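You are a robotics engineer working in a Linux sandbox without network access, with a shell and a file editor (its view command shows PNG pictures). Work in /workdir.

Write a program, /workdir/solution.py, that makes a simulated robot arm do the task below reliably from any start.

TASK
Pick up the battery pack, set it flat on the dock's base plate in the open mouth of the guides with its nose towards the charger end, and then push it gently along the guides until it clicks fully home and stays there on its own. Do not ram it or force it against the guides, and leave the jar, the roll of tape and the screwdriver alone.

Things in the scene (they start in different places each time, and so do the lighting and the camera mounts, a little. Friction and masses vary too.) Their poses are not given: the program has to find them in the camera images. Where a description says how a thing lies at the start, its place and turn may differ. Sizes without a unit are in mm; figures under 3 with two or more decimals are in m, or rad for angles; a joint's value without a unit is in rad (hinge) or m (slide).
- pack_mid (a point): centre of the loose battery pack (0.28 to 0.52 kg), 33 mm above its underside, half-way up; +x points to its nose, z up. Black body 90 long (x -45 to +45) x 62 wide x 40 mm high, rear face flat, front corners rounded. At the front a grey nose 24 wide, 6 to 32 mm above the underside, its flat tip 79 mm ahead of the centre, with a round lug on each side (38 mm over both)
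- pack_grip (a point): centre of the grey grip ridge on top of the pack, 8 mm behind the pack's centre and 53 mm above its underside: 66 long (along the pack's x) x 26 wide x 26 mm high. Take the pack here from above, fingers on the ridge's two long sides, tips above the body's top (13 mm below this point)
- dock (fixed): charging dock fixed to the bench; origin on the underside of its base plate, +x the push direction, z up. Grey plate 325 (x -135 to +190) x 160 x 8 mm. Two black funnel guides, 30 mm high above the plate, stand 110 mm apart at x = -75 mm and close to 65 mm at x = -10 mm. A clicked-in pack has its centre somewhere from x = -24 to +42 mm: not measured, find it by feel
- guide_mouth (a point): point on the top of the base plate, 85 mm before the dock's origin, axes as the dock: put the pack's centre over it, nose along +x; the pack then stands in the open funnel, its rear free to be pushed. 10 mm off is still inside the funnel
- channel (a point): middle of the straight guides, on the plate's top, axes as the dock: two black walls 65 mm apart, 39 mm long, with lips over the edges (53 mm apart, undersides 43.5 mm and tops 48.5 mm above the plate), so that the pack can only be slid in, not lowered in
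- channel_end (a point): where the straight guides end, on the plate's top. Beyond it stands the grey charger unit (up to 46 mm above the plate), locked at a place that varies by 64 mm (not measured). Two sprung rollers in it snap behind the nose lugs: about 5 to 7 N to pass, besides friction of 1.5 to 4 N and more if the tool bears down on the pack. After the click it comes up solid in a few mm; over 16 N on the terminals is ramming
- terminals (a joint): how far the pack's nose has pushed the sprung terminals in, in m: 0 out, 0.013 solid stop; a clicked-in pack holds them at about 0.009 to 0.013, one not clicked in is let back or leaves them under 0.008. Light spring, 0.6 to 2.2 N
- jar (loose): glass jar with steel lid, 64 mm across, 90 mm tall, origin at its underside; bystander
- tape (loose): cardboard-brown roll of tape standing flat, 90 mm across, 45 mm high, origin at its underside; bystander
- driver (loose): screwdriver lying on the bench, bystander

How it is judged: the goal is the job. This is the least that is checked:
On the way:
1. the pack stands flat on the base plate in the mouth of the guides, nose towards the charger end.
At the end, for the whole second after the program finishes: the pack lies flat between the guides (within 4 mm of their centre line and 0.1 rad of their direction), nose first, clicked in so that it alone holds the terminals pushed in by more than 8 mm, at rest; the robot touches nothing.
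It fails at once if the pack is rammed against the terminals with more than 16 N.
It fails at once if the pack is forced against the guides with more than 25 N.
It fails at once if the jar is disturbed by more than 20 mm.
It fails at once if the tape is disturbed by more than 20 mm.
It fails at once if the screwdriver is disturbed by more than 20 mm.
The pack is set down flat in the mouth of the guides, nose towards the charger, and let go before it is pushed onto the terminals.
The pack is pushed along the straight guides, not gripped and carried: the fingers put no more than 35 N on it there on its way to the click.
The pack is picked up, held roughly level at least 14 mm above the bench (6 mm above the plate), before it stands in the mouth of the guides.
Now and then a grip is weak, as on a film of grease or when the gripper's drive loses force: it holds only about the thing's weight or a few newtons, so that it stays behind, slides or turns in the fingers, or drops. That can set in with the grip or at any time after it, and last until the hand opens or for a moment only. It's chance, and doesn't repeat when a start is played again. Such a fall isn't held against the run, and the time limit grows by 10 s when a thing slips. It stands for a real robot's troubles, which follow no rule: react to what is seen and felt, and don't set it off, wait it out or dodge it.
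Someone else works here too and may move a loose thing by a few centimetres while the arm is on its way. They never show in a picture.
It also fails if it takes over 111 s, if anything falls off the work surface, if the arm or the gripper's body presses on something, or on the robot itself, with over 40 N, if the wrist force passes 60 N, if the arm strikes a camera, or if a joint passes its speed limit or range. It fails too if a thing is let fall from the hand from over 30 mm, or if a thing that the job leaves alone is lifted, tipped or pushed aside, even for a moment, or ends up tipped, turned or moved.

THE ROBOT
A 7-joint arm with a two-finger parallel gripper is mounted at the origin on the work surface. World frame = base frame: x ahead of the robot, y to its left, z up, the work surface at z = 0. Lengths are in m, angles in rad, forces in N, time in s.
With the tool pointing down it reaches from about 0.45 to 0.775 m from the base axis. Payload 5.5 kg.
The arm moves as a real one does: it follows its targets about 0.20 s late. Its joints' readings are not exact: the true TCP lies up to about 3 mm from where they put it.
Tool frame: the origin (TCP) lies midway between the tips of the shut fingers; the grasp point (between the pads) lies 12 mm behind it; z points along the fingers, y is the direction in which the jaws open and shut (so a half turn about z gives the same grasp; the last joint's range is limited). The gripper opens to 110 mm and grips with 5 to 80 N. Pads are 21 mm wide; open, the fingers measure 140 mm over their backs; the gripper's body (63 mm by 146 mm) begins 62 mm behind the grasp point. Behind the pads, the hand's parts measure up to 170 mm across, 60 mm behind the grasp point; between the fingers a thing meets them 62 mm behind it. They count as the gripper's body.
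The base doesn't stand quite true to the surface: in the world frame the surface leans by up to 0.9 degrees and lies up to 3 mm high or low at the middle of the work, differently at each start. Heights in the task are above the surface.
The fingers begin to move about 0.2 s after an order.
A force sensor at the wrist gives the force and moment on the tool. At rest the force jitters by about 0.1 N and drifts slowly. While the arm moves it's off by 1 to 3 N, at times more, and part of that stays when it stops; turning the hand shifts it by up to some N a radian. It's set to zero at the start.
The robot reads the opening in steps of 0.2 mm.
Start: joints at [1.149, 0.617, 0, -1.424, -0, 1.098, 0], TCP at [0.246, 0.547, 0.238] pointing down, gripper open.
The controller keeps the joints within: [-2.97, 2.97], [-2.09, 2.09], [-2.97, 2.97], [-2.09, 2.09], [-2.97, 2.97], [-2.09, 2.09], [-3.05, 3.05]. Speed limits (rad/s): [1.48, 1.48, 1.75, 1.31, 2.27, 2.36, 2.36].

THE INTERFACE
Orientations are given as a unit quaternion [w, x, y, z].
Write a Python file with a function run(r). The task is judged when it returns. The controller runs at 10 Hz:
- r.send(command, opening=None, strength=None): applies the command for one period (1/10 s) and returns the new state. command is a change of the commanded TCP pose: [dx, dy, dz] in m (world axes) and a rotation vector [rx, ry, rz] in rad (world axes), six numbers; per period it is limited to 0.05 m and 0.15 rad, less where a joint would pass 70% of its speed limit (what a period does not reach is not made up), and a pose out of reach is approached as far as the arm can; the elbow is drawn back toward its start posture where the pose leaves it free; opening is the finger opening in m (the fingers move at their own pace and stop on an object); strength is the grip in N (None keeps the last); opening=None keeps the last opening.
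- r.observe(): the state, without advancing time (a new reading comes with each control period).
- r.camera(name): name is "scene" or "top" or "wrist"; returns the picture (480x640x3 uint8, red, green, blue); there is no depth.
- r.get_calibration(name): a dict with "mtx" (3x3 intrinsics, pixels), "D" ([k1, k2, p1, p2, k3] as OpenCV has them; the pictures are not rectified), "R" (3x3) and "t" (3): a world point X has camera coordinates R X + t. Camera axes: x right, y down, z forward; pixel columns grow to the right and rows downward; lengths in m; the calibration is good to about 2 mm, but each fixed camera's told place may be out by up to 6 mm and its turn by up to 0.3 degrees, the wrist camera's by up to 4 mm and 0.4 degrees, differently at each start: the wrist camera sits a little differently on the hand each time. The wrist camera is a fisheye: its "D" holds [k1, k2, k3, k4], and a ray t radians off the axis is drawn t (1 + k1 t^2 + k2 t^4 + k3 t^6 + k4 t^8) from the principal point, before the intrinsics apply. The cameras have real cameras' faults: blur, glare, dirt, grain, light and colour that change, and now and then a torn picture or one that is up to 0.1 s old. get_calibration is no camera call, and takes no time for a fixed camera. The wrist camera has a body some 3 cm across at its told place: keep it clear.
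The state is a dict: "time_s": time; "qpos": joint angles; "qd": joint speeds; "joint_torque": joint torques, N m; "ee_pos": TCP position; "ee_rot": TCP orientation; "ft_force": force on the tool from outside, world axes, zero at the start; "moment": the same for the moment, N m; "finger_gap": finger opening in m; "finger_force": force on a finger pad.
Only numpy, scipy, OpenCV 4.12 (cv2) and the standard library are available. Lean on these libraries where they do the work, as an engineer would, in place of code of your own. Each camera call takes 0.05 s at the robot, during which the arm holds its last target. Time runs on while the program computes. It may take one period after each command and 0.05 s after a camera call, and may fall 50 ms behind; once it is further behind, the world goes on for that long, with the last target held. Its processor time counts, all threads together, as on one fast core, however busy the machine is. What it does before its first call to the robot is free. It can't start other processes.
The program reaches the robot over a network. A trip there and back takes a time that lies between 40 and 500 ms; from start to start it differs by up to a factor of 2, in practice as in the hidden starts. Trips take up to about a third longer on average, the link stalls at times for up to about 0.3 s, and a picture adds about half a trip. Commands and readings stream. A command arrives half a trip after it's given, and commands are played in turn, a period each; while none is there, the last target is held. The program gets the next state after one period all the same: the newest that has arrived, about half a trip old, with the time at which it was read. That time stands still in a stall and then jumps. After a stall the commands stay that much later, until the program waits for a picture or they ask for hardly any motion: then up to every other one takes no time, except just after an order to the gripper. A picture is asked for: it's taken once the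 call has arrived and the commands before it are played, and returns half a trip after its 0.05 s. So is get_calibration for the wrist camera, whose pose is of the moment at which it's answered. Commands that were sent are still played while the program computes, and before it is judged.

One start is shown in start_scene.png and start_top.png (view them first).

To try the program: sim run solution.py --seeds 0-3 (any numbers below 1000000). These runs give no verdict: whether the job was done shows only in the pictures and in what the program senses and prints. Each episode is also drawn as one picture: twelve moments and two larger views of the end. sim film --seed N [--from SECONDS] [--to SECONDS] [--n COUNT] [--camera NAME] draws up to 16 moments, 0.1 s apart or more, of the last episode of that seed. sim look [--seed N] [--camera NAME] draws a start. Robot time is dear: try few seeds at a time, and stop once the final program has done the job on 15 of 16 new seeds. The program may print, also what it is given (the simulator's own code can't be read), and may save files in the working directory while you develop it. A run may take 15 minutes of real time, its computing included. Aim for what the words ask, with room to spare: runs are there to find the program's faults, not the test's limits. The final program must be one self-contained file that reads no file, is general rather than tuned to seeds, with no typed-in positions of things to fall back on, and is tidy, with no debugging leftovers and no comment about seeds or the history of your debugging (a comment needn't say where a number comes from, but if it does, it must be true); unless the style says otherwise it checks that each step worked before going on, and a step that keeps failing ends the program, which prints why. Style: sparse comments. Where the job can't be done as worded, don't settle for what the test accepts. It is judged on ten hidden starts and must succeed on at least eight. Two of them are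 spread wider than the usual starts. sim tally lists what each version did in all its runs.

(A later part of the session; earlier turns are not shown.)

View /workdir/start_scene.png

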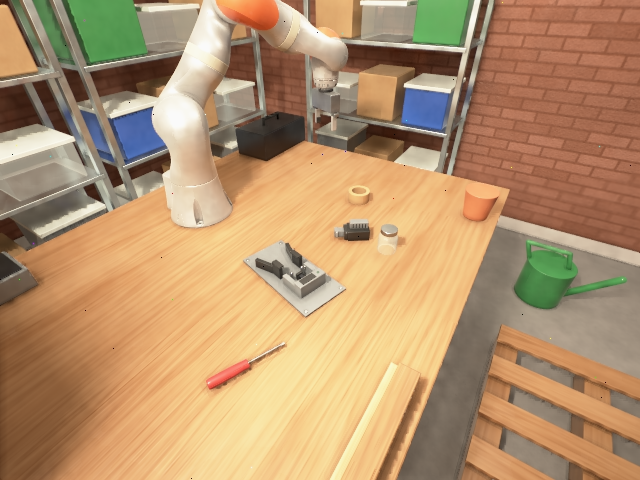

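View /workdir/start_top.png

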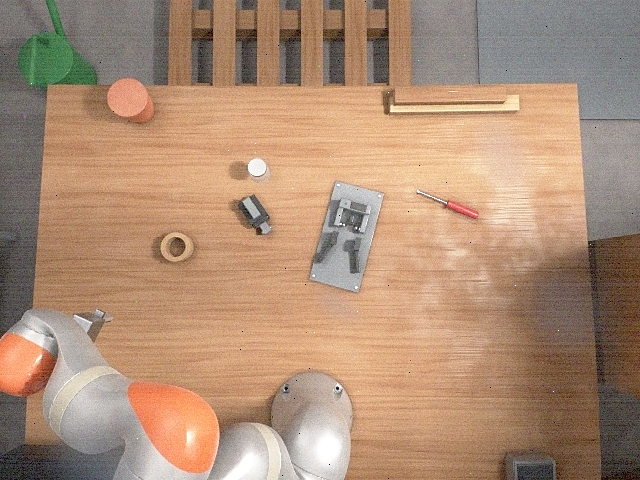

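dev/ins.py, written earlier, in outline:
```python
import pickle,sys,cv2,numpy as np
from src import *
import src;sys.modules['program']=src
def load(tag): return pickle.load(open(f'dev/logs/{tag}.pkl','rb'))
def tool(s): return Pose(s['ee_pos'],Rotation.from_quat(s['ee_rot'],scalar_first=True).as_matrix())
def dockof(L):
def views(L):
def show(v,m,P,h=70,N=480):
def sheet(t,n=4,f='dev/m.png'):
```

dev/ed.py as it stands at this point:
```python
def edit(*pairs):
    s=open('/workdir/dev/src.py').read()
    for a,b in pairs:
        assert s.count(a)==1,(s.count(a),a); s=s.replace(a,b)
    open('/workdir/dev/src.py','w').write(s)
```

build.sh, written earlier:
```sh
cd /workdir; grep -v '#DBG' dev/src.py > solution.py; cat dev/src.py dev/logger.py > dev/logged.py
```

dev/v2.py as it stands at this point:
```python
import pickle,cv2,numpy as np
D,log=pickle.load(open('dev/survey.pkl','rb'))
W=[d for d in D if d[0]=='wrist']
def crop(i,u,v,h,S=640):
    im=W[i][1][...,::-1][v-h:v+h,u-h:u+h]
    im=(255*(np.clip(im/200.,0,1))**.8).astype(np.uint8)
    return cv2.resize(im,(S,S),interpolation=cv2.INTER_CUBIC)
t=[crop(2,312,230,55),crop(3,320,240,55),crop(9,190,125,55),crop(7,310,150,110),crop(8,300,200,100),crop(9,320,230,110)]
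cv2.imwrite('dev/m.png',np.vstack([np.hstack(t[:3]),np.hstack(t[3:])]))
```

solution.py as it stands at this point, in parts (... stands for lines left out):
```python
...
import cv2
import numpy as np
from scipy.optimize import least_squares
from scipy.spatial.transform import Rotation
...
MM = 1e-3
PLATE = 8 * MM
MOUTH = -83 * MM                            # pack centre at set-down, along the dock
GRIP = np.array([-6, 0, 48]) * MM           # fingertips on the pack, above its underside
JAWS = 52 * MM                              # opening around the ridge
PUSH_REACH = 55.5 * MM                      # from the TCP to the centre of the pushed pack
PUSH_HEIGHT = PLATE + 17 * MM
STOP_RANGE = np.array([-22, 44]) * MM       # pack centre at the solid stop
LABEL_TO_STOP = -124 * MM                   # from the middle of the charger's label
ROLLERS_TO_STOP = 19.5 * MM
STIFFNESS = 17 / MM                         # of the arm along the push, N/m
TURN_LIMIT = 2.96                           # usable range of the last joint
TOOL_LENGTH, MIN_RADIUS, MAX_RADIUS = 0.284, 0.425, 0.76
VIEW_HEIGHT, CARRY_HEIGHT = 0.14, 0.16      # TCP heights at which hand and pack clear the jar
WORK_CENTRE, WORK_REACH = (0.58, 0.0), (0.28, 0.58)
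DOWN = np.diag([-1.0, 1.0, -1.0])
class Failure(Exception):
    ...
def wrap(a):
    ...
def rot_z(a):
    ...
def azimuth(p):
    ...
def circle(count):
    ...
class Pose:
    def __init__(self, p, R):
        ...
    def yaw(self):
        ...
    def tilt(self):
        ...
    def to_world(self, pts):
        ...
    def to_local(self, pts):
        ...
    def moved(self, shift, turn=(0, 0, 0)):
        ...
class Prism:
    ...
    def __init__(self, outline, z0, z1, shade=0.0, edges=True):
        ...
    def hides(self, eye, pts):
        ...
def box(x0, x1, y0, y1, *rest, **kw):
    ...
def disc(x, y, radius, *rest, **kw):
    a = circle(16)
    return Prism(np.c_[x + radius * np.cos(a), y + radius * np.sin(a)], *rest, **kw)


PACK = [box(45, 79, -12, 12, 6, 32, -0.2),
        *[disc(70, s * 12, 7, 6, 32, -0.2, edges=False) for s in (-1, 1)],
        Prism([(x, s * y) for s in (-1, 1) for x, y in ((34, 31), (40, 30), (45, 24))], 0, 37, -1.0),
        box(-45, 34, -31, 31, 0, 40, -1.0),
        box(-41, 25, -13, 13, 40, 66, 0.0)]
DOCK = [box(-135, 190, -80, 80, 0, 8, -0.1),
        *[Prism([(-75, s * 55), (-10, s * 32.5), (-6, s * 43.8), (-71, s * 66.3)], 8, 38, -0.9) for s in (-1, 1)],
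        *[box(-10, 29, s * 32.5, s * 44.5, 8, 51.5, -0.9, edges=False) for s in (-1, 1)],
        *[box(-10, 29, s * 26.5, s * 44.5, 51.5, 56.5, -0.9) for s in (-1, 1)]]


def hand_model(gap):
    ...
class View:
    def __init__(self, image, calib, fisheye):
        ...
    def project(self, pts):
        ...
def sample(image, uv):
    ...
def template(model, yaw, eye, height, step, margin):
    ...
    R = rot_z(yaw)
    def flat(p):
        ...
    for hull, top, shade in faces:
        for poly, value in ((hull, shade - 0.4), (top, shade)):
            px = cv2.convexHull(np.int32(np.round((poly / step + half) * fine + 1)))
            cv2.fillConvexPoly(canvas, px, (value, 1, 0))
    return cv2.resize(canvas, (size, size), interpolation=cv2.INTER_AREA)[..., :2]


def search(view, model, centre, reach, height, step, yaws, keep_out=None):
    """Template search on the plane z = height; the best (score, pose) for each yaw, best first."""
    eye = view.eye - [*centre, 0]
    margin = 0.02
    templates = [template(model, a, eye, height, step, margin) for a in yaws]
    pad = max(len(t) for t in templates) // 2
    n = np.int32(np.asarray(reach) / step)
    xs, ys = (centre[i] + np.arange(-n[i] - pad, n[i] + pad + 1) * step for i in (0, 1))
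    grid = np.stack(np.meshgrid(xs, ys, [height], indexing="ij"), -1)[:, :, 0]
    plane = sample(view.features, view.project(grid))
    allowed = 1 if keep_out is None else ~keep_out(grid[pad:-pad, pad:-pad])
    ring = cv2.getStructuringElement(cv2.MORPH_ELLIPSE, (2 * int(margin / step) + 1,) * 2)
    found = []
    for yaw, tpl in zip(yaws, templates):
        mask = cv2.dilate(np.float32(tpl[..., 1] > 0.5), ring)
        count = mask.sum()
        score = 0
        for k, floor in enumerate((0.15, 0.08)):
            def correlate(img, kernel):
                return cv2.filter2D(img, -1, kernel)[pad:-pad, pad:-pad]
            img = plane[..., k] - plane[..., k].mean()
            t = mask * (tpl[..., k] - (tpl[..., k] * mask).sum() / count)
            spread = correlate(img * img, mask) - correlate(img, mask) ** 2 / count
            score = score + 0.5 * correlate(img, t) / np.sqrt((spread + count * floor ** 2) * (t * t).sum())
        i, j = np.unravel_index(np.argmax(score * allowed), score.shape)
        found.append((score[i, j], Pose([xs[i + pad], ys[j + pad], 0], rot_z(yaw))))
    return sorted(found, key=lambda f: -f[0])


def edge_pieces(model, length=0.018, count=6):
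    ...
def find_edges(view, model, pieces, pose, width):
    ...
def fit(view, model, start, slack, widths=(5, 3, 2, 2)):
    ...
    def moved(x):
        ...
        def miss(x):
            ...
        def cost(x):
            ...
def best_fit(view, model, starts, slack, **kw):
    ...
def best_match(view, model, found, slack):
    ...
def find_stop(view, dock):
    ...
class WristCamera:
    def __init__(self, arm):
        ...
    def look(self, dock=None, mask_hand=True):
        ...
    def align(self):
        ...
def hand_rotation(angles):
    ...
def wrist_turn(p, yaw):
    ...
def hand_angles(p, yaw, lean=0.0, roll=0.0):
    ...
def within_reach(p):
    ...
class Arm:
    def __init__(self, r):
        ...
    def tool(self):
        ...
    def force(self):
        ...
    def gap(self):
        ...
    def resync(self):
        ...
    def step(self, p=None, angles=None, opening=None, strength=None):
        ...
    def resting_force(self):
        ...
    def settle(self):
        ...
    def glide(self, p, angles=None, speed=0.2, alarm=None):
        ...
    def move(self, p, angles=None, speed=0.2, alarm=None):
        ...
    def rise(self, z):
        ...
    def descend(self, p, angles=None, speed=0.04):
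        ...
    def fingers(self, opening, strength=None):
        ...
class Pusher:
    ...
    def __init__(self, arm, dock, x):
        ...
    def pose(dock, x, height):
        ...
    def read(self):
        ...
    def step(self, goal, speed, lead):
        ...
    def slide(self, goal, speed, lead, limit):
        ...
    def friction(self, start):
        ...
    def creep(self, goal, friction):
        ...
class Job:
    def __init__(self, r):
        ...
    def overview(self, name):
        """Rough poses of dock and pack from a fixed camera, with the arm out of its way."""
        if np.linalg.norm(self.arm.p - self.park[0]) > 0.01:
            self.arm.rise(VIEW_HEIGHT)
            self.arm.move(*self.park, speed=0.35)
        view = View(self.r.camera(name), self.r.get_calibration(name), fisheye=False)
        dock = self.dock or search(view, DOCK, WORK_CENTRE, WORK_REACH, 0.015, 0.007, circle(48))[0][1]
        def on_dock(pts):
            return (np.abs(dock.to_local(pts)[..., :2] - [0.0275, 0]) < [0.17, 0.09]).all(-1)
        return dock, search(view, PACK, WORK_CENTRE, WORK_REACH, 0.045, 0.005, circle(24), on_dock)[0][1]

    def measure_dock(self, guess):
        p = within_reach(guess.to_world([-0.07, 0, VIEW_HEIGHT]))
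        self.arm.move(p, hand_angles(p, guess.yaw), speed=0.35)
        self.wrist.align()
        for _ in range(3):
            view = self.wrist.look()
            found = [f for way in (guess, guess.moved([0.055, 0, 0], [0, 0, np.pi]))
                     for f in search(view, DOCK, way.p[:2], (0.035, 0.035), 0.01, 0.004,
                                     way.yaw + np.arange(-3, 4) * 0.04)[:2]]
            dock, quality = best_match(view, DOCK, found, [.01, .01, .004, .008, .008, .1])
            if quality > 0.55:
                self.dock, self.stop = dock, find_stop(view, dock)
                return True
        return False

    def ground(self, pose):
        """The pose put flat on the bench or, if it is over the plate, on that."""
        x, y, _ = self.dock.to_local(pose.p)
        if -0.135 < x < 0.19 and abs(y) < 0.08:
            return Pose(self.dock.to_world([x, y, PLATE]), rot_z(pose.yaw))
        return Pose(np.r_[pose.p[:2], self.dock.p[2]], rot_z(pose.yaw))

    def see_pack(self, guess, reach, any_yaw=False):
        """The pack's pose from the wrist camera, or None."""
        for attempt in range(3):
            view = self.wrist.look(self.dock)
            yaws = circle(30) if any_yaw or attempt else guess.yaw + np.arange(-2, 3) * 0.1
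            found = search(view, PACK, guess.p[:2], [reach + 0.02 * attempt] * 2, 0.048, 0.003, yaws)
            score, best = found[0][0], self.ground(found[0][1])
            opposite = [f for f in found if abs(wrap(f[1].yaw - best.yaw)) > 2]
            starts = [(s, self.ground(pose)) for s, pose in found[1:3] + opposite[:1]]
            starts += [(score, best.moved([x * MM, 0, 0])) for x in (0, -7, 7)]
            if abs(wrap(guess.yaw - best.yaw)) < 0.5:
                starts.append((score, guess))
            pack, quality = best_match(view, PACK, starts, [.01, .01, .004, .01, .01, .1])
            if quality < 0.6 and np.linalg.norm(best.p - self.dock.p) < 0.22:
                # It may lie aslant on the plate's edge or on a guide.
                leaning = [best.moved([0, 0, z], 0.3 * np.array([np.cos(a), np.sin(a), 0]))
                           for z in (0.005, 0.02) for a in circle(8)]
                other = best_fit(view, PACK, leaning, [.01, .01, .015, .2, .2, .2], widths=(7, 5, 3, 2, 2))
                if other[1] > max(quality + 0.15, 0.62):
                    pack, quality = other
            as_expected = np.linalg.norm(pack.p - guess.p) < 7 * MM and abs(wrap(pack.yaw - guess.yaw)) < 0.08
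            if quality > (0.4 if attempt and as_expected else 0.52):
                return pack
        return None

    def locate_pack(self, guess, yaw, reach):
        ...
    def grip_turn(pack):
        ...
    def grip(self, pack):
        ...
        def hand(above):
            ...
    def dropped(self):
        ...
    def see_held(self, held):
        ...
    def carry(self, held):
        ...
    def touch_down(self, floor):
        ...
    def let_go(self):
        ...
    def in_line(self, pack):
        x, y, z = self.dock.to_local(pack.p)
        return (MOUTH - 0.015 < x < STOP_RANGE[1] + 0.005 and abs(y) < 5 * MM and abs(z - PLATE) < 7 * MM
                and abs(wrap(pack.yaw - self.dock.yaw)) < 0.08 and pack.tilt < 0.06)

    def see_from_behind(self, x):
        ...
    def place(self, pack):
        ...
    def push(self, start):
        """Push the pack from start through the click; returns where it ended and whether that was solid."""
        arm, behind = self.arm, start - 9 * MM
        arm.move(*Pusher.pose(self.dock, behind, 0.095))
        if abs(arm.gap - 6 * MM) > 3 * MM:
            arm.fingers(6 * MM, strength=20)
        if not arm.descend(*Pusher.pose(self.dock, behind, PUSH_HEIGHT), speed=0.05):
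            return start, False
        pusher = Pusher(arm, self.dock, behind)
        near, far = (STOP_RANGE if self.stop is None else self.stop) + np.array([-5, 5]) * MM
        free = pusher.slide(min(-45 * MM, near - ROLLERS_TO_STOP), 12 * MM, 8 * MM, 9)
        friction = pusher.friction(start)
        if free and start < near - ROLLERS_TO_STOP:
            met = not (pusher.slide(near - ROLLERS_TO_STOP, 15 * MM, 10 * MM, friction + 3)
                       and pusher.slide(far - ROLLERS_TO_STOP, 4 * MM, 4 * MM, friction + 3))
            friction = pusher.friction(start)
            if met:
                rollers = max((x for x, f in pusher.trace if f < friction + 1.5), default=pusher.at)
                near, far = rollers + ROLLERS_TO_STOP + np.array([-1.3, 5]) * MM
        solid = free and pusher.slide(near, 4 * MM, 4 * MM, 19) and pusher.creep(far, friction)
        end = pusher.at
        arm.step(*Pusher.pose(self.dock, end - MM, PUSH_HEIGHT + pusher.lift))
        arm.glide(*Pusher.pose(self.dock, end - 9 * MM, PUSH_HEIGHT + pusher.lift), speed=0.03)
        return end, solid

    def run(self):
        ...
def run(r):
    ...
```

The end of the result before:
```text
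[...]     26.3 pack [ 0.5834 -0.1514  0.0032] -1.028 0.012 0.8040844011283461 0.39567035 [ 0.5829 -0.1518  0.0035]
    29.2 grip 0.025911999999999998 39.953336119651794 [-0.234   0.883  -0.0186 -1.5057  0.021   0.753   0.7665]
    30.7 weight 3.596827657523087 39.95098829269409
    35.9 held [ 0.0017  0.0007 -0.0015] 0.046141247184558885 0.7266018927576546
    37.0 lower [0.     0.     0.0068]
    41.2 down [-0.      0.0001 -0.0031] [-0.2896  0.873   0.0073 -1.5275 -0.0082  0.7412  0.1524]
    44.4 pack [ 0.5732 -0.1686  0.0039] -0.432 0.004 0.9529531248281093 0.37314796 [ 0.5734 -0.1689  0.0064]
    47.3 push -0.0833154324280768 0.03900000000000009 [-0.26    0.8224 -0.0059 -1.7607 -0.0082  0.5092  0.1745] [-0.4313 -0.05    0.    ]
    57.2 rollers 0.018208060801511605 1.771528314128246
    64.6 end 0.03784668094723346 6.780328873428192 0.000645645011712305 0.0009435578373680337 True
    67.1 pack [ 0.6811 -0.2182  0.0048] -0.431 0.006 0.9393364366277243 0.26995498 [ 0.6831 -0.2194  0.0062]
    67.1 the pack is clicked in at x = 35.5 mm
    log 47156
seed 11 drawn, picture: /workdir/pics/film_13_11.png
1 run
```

```bash
cd /workdir; for p in "12 0.10" "13 0.075"; do set -- $p; (cat dev/logged.py dev/inject.py; echo "DIST=$2") > dev/inj.py; sim run dev/inj.py --seeds $1; done
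```

```bash
cd /workdir; mkdir -p dev/looks; for s in $(seq 20 43); do f=$(sim look --seed $s --camera top | sed 's/picture: //'); cp $f dev/looks/top$s.png; done; for s in $(seq 20 31); do f=$(sim look --seed $s --camera scene | sed 's/picture: //'); cp $f dev/looks/scene$s.png; done
cat > dev/t9.py <<'E'
from ins import *
D,log=pickle.load(open('dev/survey.pkl','rb'));out=[]
for name,c,ss,crop in(('top',D[0][2],range(20,44),np.s_[90:330,100:500]),('scene',D[1][2],range(20,32),np.s_[130:370,130:530])):
  for s in ss:
    im=cv2.imread(f'dev/looks/{name}{s}.png');v=View(im[...,::-1].copy(),c,False)
    d=search(v,DOCK,WORK_CENTRE,WORK_REACH,.015,.007,circle(48));dk=d[0][1]
    ko=lambda g:(np.abs(dk.to_local(g)[...,:2]-[.0275,0])<[.17,.09]).all(-1)
    p=search(v,PACK,WORK_CENTRE,WORK_REACH,.045,.005,circle(24),ko)
    p2=search(v,PACK,WORK_CENTRE,WORK_REACH,.045,.005,circle(24),lambda g:ko(g)|(np.linalg.norm(g-p[0][1].p,axis=-1)<.1))
    for m,P in((DOCK,dk),(PACK,p[0][1])):
        for x in m: cv2.polylines(im,[np.int32(v.project(P.to_world(x.top))*8)],True,(0,255,0),1,cv2.LINE_AA,3)
    o=im[crop].copy();cv2.putText(o,'%d d%.2f p%.2f next%.2f'%(s,d[0][0],p[0][0],p2[0][0]),(5,230),0,.6,(255,0,0),2);out.append(o)
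sheet(out,5)
E
python3 dev/t9.py
```

View /workdir/dev/m.png

```text
seed 12: ran (43.16 s, 8.12 s of it while the program computed)
  peaks (forces smoothed over 0.04 s; joint_speed as a share of its limit): {'wrist_N': 4.96, 'joint_speed': 0.52}
  printed:
    4.5 hand [-0.0001  0.     -0.0044] 0.8987170342729172
    5.0 dock [ 0.5242 -0.0042 -0.0013] [-0.0006 -0.0164 -0.3403] 0.7036546526030153 0.61817497 0.46683615 [0.524 0.007 0.   ]
    5.0 label 0.9011062
    8.2 pack [ 0.5304  0.2853 -0.0036] -1.88 0.007 0.7049915901444729 0.78779393 [0.53 0.29 0.  ]
    10.3 pack [ 0.5316  0.2872 -0.0069] -1.889 0.009 0.6633249580710799 0.70830303 [ 0.5304  0.2853 -0.0036]
    13.2 grip 0.025911999999999998 39.946264028549194 [ 0.5414  0.9155 -0.0591 -1.4671  0.068   0.7609  2.3447]
    14.7 weight 4.390173460182981 39.9334591627121
    INJECT 17.575 0.09742182532122597
    18.6 the pack slipped from the fingers: looking for it
    21.4 pack [ 0.4256 -0.0076  0.0029] 1.57 0.0 0.2626128657194451 0.40777603 [0.442  0.0252 0.0053]
    22.6 pack [ 0.4253 -0.007   0.0038] 1.562 0.001 0.32920264919416004 0.40692115 [0.442  0.0252 0.0053]
    23.9 pack [ 0.4254 -0.0082  0.006 ] 1.62 0.002 0.3939192985791677 0.4107901 [0.442  0.0252 0.0053]
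    30.9 pack [ 0.6984  0.1676 -0.0019] -3.092 0.0 0.253546276418555 0.28846213 [0.71  0.175 0.   ]
    31.6 pack [0.7082 0.1692 0.001 ] -0.064 0.0 0.21320071635561044 0.3003942 [0.71  0.175 0.   ]
    33.0 pack [0.6735 0.0313 0.0024] -0.408 0.001 0.24618298195866548 0.3882643 [0.71  0.175 0.   ]
    40.1 pack [ 0.706   0.1671 -0.0061] 1.686 0.002 0.3392002626499841 0.24319108 [0.685 0.235 0.   ]
    40.8 pack [ 0.7056  0.1668 -0.0069] 1.687 0.002 0.35754847096709713 0.27213186 [0.685 0.235 0.   ]
    41.8 pack [ 0.5583  0.0846 -0.0017] -0.55 0.001 0.1336306209562122 0.3202983 [0.685 0.235 0.   ]
    41.8 stopped: the pack is not to be seen standing upright
    log 08275
seed 12 drawn, picture: /workdir/pics/film_14_12.png
1 run
seed 13: ran (65.27 s, 2.38 s of it while the program computed)
  peaks (forces smoothed over 0.04 s; joint_speed as a share of its limit): {'wrist_N': 7.1, 'joint_speed': 0.4}; upsets: ['pack was moved 32 mm at 2.1 s']
  printed:
    4.7 hand [ 0.0016 -0.0022 -0.0034] 0.9198662110077999
    5.2 dock [ 0.6563 -0.1912  0.0024] [-0.0197 -0.0043 -0.2944] 0.6531972647421809 0.5779617 0.4117711 [ 0.657 -0.182  0.   ]
    5.2 label 0.9325617
    8.6 pack [0.4663 0.2465 0.0005] 0.242 0.003 0.9119483711536699 0.72926134 [0.49 0.28 0.  ]
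    10.6 pack [ 0.4658  0.2465 -0.0001] 0.247 0.002 0.9293203772845852 0.6879545 [0.4663 0.2465 0.0005]
    13.4 grip 0.025754 39.98988926410675 [ 0.4878  0.7734  0.0023 -1.7624 -0.0028  0.6057  0.2447]
    15.0 weight 3.234682854496322 39.9822860956192
    INJECT 18.8167 0.07326639842074001
    19.7 the pack slipped from the fingers: looking for it
    22.6 pack [ 0.5735 -0.1437  0.006 ] -0.951 0.003 0.8665957202135781 0.4205086 [ 0.571  -0.1671  0.01  ]
    24.9 pack [ 0.5732 -0.1438  0.0054] -0.956 0.008 0.7010681840159741 0.37271035 [ 0.5735 -0.1437  0.006 ]
    27.7 grip 0.025754 39.96140420436859 [-0.2062  0.8603 -0.0476 -1.5478  0.0538  0.7348  0.6792]
    29.4 weight 3.05572462047761 39.96045470237732
    34.3 held [-0.0004  0.0002  0.    ] 0.0044315729403826 0.7914011558455574
    35.4 lower [ 0.     -0.      0.0041]
    38.6 down [ 0.     -0.     -0.0033] [-0.2867  0.8712  0.0101 -1.519  -0.0113  0.7514  0.0225]
    41.7 pack [ 0.5779 -0.1658  0.0055] -0.296 0.007 0.9063269671749657 0.3203698 [ 0.5769 -0.1669  0.01  ]
    44.4 push -0.0824533594161156 0.032000000000000084 [-0.2797  0.8191  0.0008 -1.7533 -0.0028  0.5192  0.0177] [-0.2944 -0.05    0.    ]
    54.4 rollers 0.015140104749503572 0.8283988001508904
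    61.4 end 0.034834581050237845 5.9413033681650536 0.0005898920484160158 0.00016077806149912118 True
    63.9 pack [ 0.6887 -0.2     0.0039] -0.286 0.015 0.9393364366277243 0.28194338 [ 0.6897 -0.2011  0.0105]
    63.9 the pack is clicked in at x = 33.5 mm
    log 99828
seed 13 drawn, picture: /workdir/pics/film_15_13.png
1 run
```

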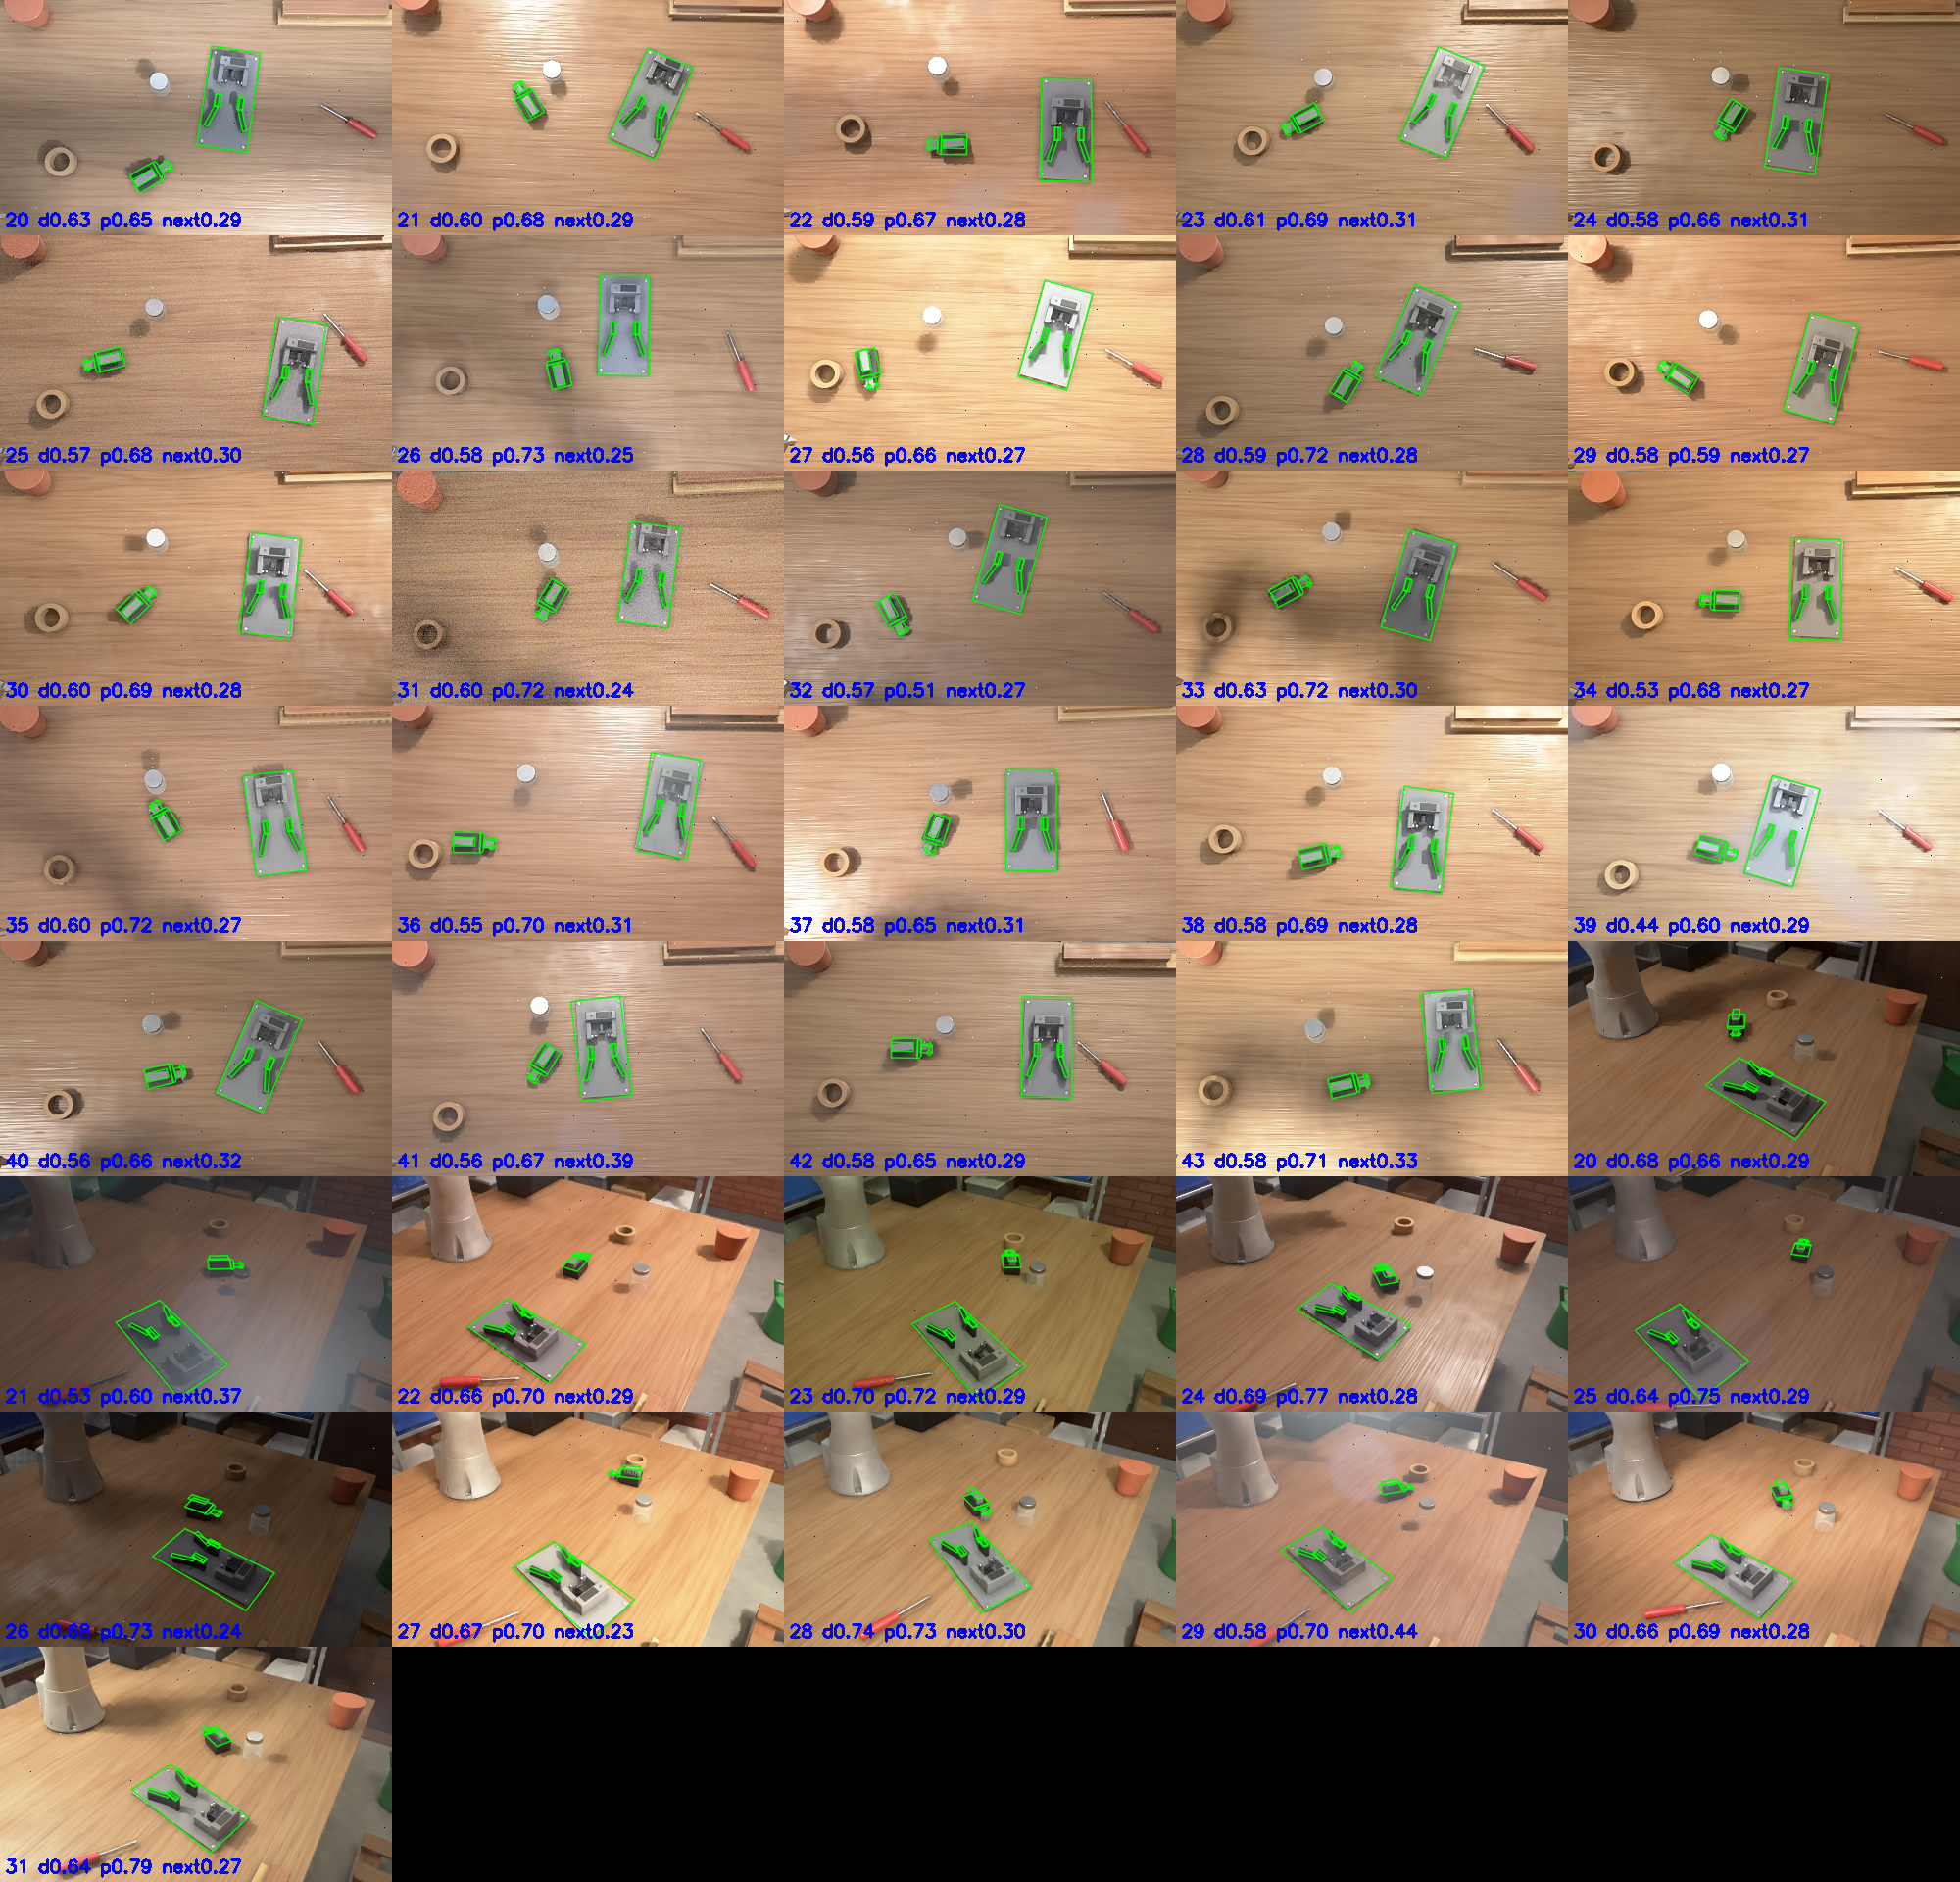

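```bash
cd /workdir; cat > dev/t10.py <<'E'
from ins import *
L=load('08275');V=views(L);d=dockof(L);t=[show(V[4],DOCK,d.moved([0,0,0]),150,640)]
for tag in('99828','80710','80723','47156','80702'):
    L=load(tag);V=views(L);d=dockof(L);v=V[1];v.screens=v.screens[:5];t.append(show(v,DOCK,d,105,640))
sheet(t,3)
E
python3 dev/t10.py
```

View /workdir/dev/m.png

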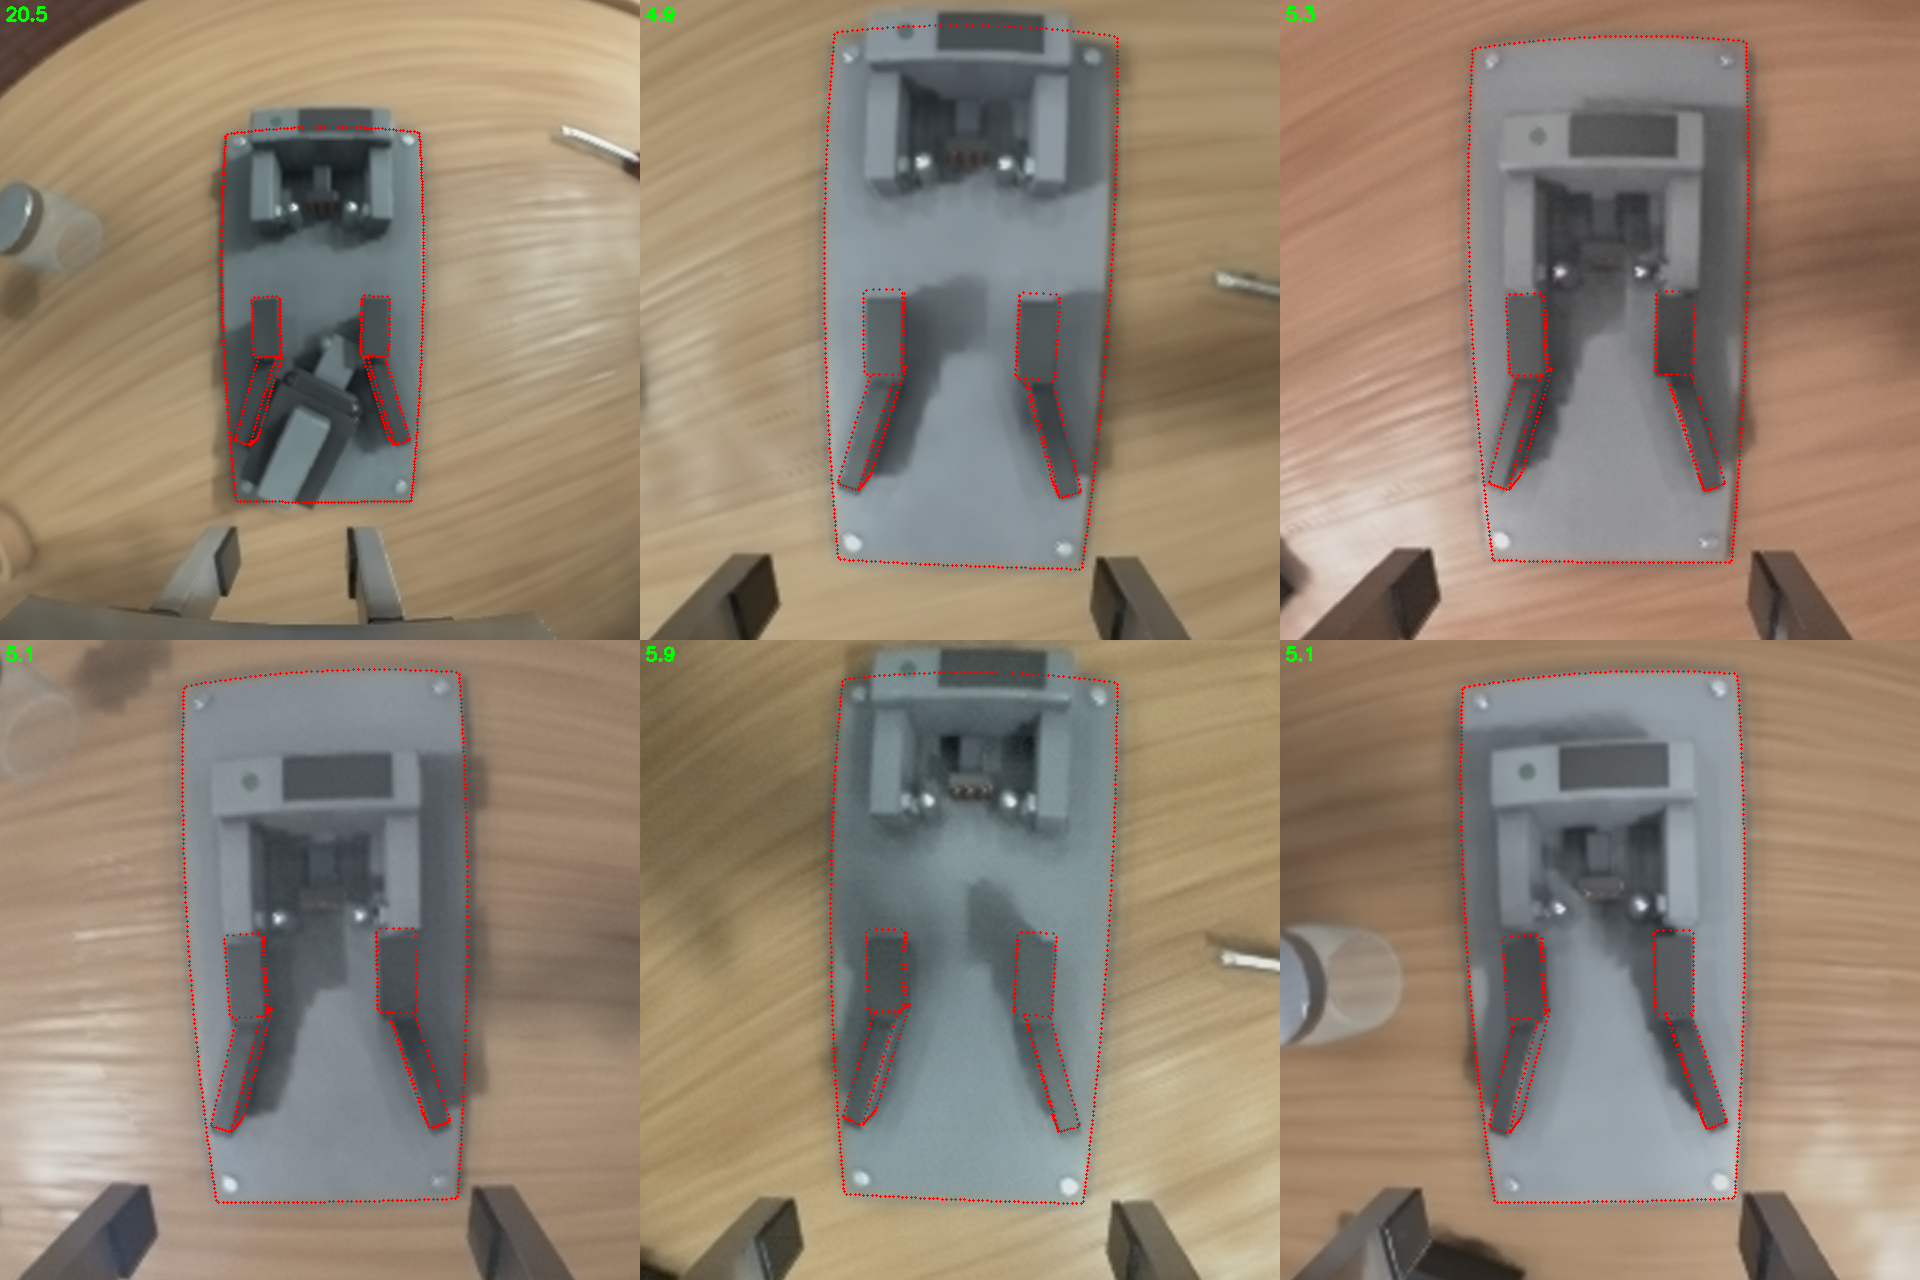

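```bash
cd /workdir/dev; python3 - <<'E'
from ed import edit
edit(('''def search(view, model, centre, reach, height, step, yaws, keep_out=None):
    """Template search on the plane z = height; the best (score, pose) for each yaw, best first."""''',
'''def on_plate(dock, pts):
    return (np.abs(dock.to_local(pts)[..., :2] - [0.0275, 0]) < [0.165, 0.085]).all(-1)


def search(view, model, centre, reach, height, step, yaws, dock=None, skip_dock=False):
    """Template search on the plane z = height; the best (score, pose) for each yaw, best first.
    On the grey plate of dock only brightness counts, elsewhere also colour."""'''),
('''    allowed = 1 if keep_out is None else ~keep_out(grid[pad:-pad, pad:-pad])
''','''    plate = on_plate(dock, grid[pad:-pad, pad:-pad]) if dock else False
    def correlate(img, kernel):
        return cv2.filter2D(img, -1, kernel)[pad:-pad, pad:-pad]
'''),
('''        score = 0
''','''        match = []
'''),
('''            def correlate(img, kernel):
                return cv2.filter2D(img, -1, kernel)[pad:-pad, pad:-pad]
''',''),
('''            score = score + 0.5 * correlate(img, t) / np.sqrt((spread + count * floor ** 2) * (t * t).sum())
        i, j = np.unravel_index(np.argmax(score * allowed), score.shape)''','''            match.append(correlate(img, t) / np.sqrt((spread + count * floor ** 2) * (t * t).sum()))
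        score = np.where(plate, 0 if skip_dock else match[0], np.mean(match, 0))
        i, j = np.unravel_index(score.argmax(), score.shape)'''),
('''        def on_dock(pts):
            return (np.abs(dock.to_local(pts)[..., :2] - [0.0275, 0]) < [0.17, 0.09]).all(-1)
        return dock, search(view, PACK, WORK_CENTRE, WORK_REACH, 0.045, 0.005, circle(24), on_dock)[0][1]''',
'''        found = search(view, PACK, WORK_CENTRE, WORK_REACH, 0.045, 0.005, circle(24), dock, skip_dock=True)
        return dock, found[0][1]'''),
('0.048, 0.003, yaws)','0.048, 0.003, yaws, self.dock)'),
('''        x, y, _ = self.dock.to_local(pose.p)
        if -0.135 < x < 0.19 and abs(y) < 0.08:
            return Pose(self.dock.to_world([x, y, PLATE]), rot_z(pose.yaw))
        return Pose(np.r_[pose.p[:2], self.dock.p[2]], rot_z(pose.yaw))''','''        z = self.dock.p[2] + PLATE * on_plate(self.dock, pose.p)
        return Pose(np.r_[pose.p[:2], z], rot_z(pose.yaw))'''),
('box(-10, 29, s * 32.5','box(-10, 28, s * 32.5'),('box(-10, 29, s * 26.5','box(-10, 28, s * 26.5'),
('''51.5, 56.5, -0.9) for s in (-1, 1)]]
''','''51.5, 56.5, -0.9) for s in (-1, 1)]]
CHARGER_BACK = box(150, 185, -48, 48, 8, 54, edges=False)  # at its farthest it hides the plate's end
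'''),
('best_match(view, DOCK, found,','best_match(view, DOCK + [CHARGER_BACK], found,'),
('abs(z - PLATE) < 7 * MM','abs(z - PLATE) < 12 * MM'),
('and pusher.slide(far - ROLLERS_TO_STOP, 4','and pusher.slide(far - 14 * MM, 4'),
('''                near, far = rollers + ROLLERS_TO_STOP + np.array([-1.3, 5]) * MM
''','''                near, far = rollers + ROLLERS_TO_STOP + np.array([-1.3, 5]) * MM
                if self.stop is None or abs(rollers + ROLLERS_TO_STOP - self.stop) < 10 * MM:
                    self.stop = rollers + ROLLERS_TO_STOP
'''),
)
E
sh build.sh; cat > t11.py <<'E'
from ins import *
import glob,src
src.print=lambda *a:None
for f in sorted(glob.glob('dev/logs/*.pkl')):
    if '94645' in f: continue
    L=load(f[9:-4]);V=views(L);d=dockof(L)
    v=V[1];keep=v.screens;v.screens=keep[:5];d2,q=fit(v,DOCK+[CHARGER_BACK],Pose([*d.p[:2],0],rot_z(d.yaw)),[.01,.01,.004,.008,.008,.1])
    pk=[a for n,a in L['prints'] if str(a[0]) in('pack','held')];o=[]
    J=Job.__new__(Job);J.dock=d
    for v,a in zip(V[2:],pk):
        if a[0]=='held': continue
        class W: look=lambda s,dock:v
        J.wrist=W();P=Pose(a[1],rot_z(a[2]))
        Q=J.see_pack(Pose(P.p+[.03,-.03,0],rot_z(P.yaw+2)),.11,True)
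        o.append('None' if Q is None else '%.0f/%.2f'%(np.linalg.norm(Q.p-P.p)*1e3,wrap(Q.yaw-P.yaw)))
    last=[a[1] for a in pk if a[0]=='pack'][-2:]
    print(f[9:],'%.2f'%q,[(1e3*(x.to_local(last)[:,1:]-[0,PLATE])).ravel().round(1) for x in(d,d2)],*o)
E
cd ..; python3 dev/t11.py
```

```text
08275.pkl 0.85 [array([221.8, -15.4,  95.1,  -8.4]), array([221.7, -16.1,  95.1,  -8.9])] 0/-0.00 2/0.01 56/-2.37 56/-2.36 57/-2.42 None None 139/1.62 None None 170/-1.20
47156.pkl 0.72 [array([ 0.2, -2.5,  0.3, -1.5]), array([ 0.1, -2.1,  0.3, -1.3])] 0/0.00 1/0.00 0/0.00 1/0.03 None 68/3.10
72207.pkl 0.85 [array([ 0.6, -0.5,  0.3, -1.1]), array([ 0.6, -0.2,  0.3, -0.9])] 0/-0.00 1/0.00 0/0.00 2/0.00 0/-0.00 0/-0.00
75011.pkl 0.76 [array([ 1. , -1.1,  0.5, -0.3]), array([ 1. , -1.7,  0.4, -0.7])] 0/-0.00 1/0.00 0/0.00 0/-0.00 None 17/-3.12
80702.pkl 0.71 [array([ 0.2, -2.2,  0.4, -0.7]), array([ 0.4, -1.6,  0.5, -0.3])] 0/0.00 1/0.02 0/0.00 None
80706.pkl 0.79 [array([-0.4, -0.4,  0.6, -0. ]), array([-0.4, -0.8,  0.6, -0. ])] 0/0.00 1/0.00 None None
80707.pkl 0.82 [array([171.6,  -8.3, 172.5,  -7.1]), array([171.5,  -8.5, 172.5,  -7.2])] 0/-0.00 1/0.00
80710.pkl 0.67 [array([ 0.8, -3. ,  1.4, -1.4]), array([-0.1, -6.6,  1. , -4.6])] 0/0.00 1/-0.00 None None
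80713.pkl 0.63 [array([ 0.7, -1.1, -0.1,  0.1]), array([ 0.6, -1.4, -0.1,  0.1])] 0/0.00 2/0.00 None None
80715.pkl 0.71 [array([ 0.8, -1.1,  1.1, -1. ]), array([ 0.6, -2. ,  1. , -1.6])] 0/0.00 1/-0.01 0/0.00 0/-0.00
80723.pkl 0.79 [array([ 0.6, -3. ,  0.8, -0.8]), array([ 0.6, -3.3,  0.8, -1. ])] 0/-0.00 0/0.00 None None
99828.pkl 0.85 [array([ 1.4, -4.4,  0.9, -6.6]), array([ 0.2, -0.6, -0.6, -1.8])] 0/-0.00 1/0.00 0/-0.00 None None 1/-0.00
```

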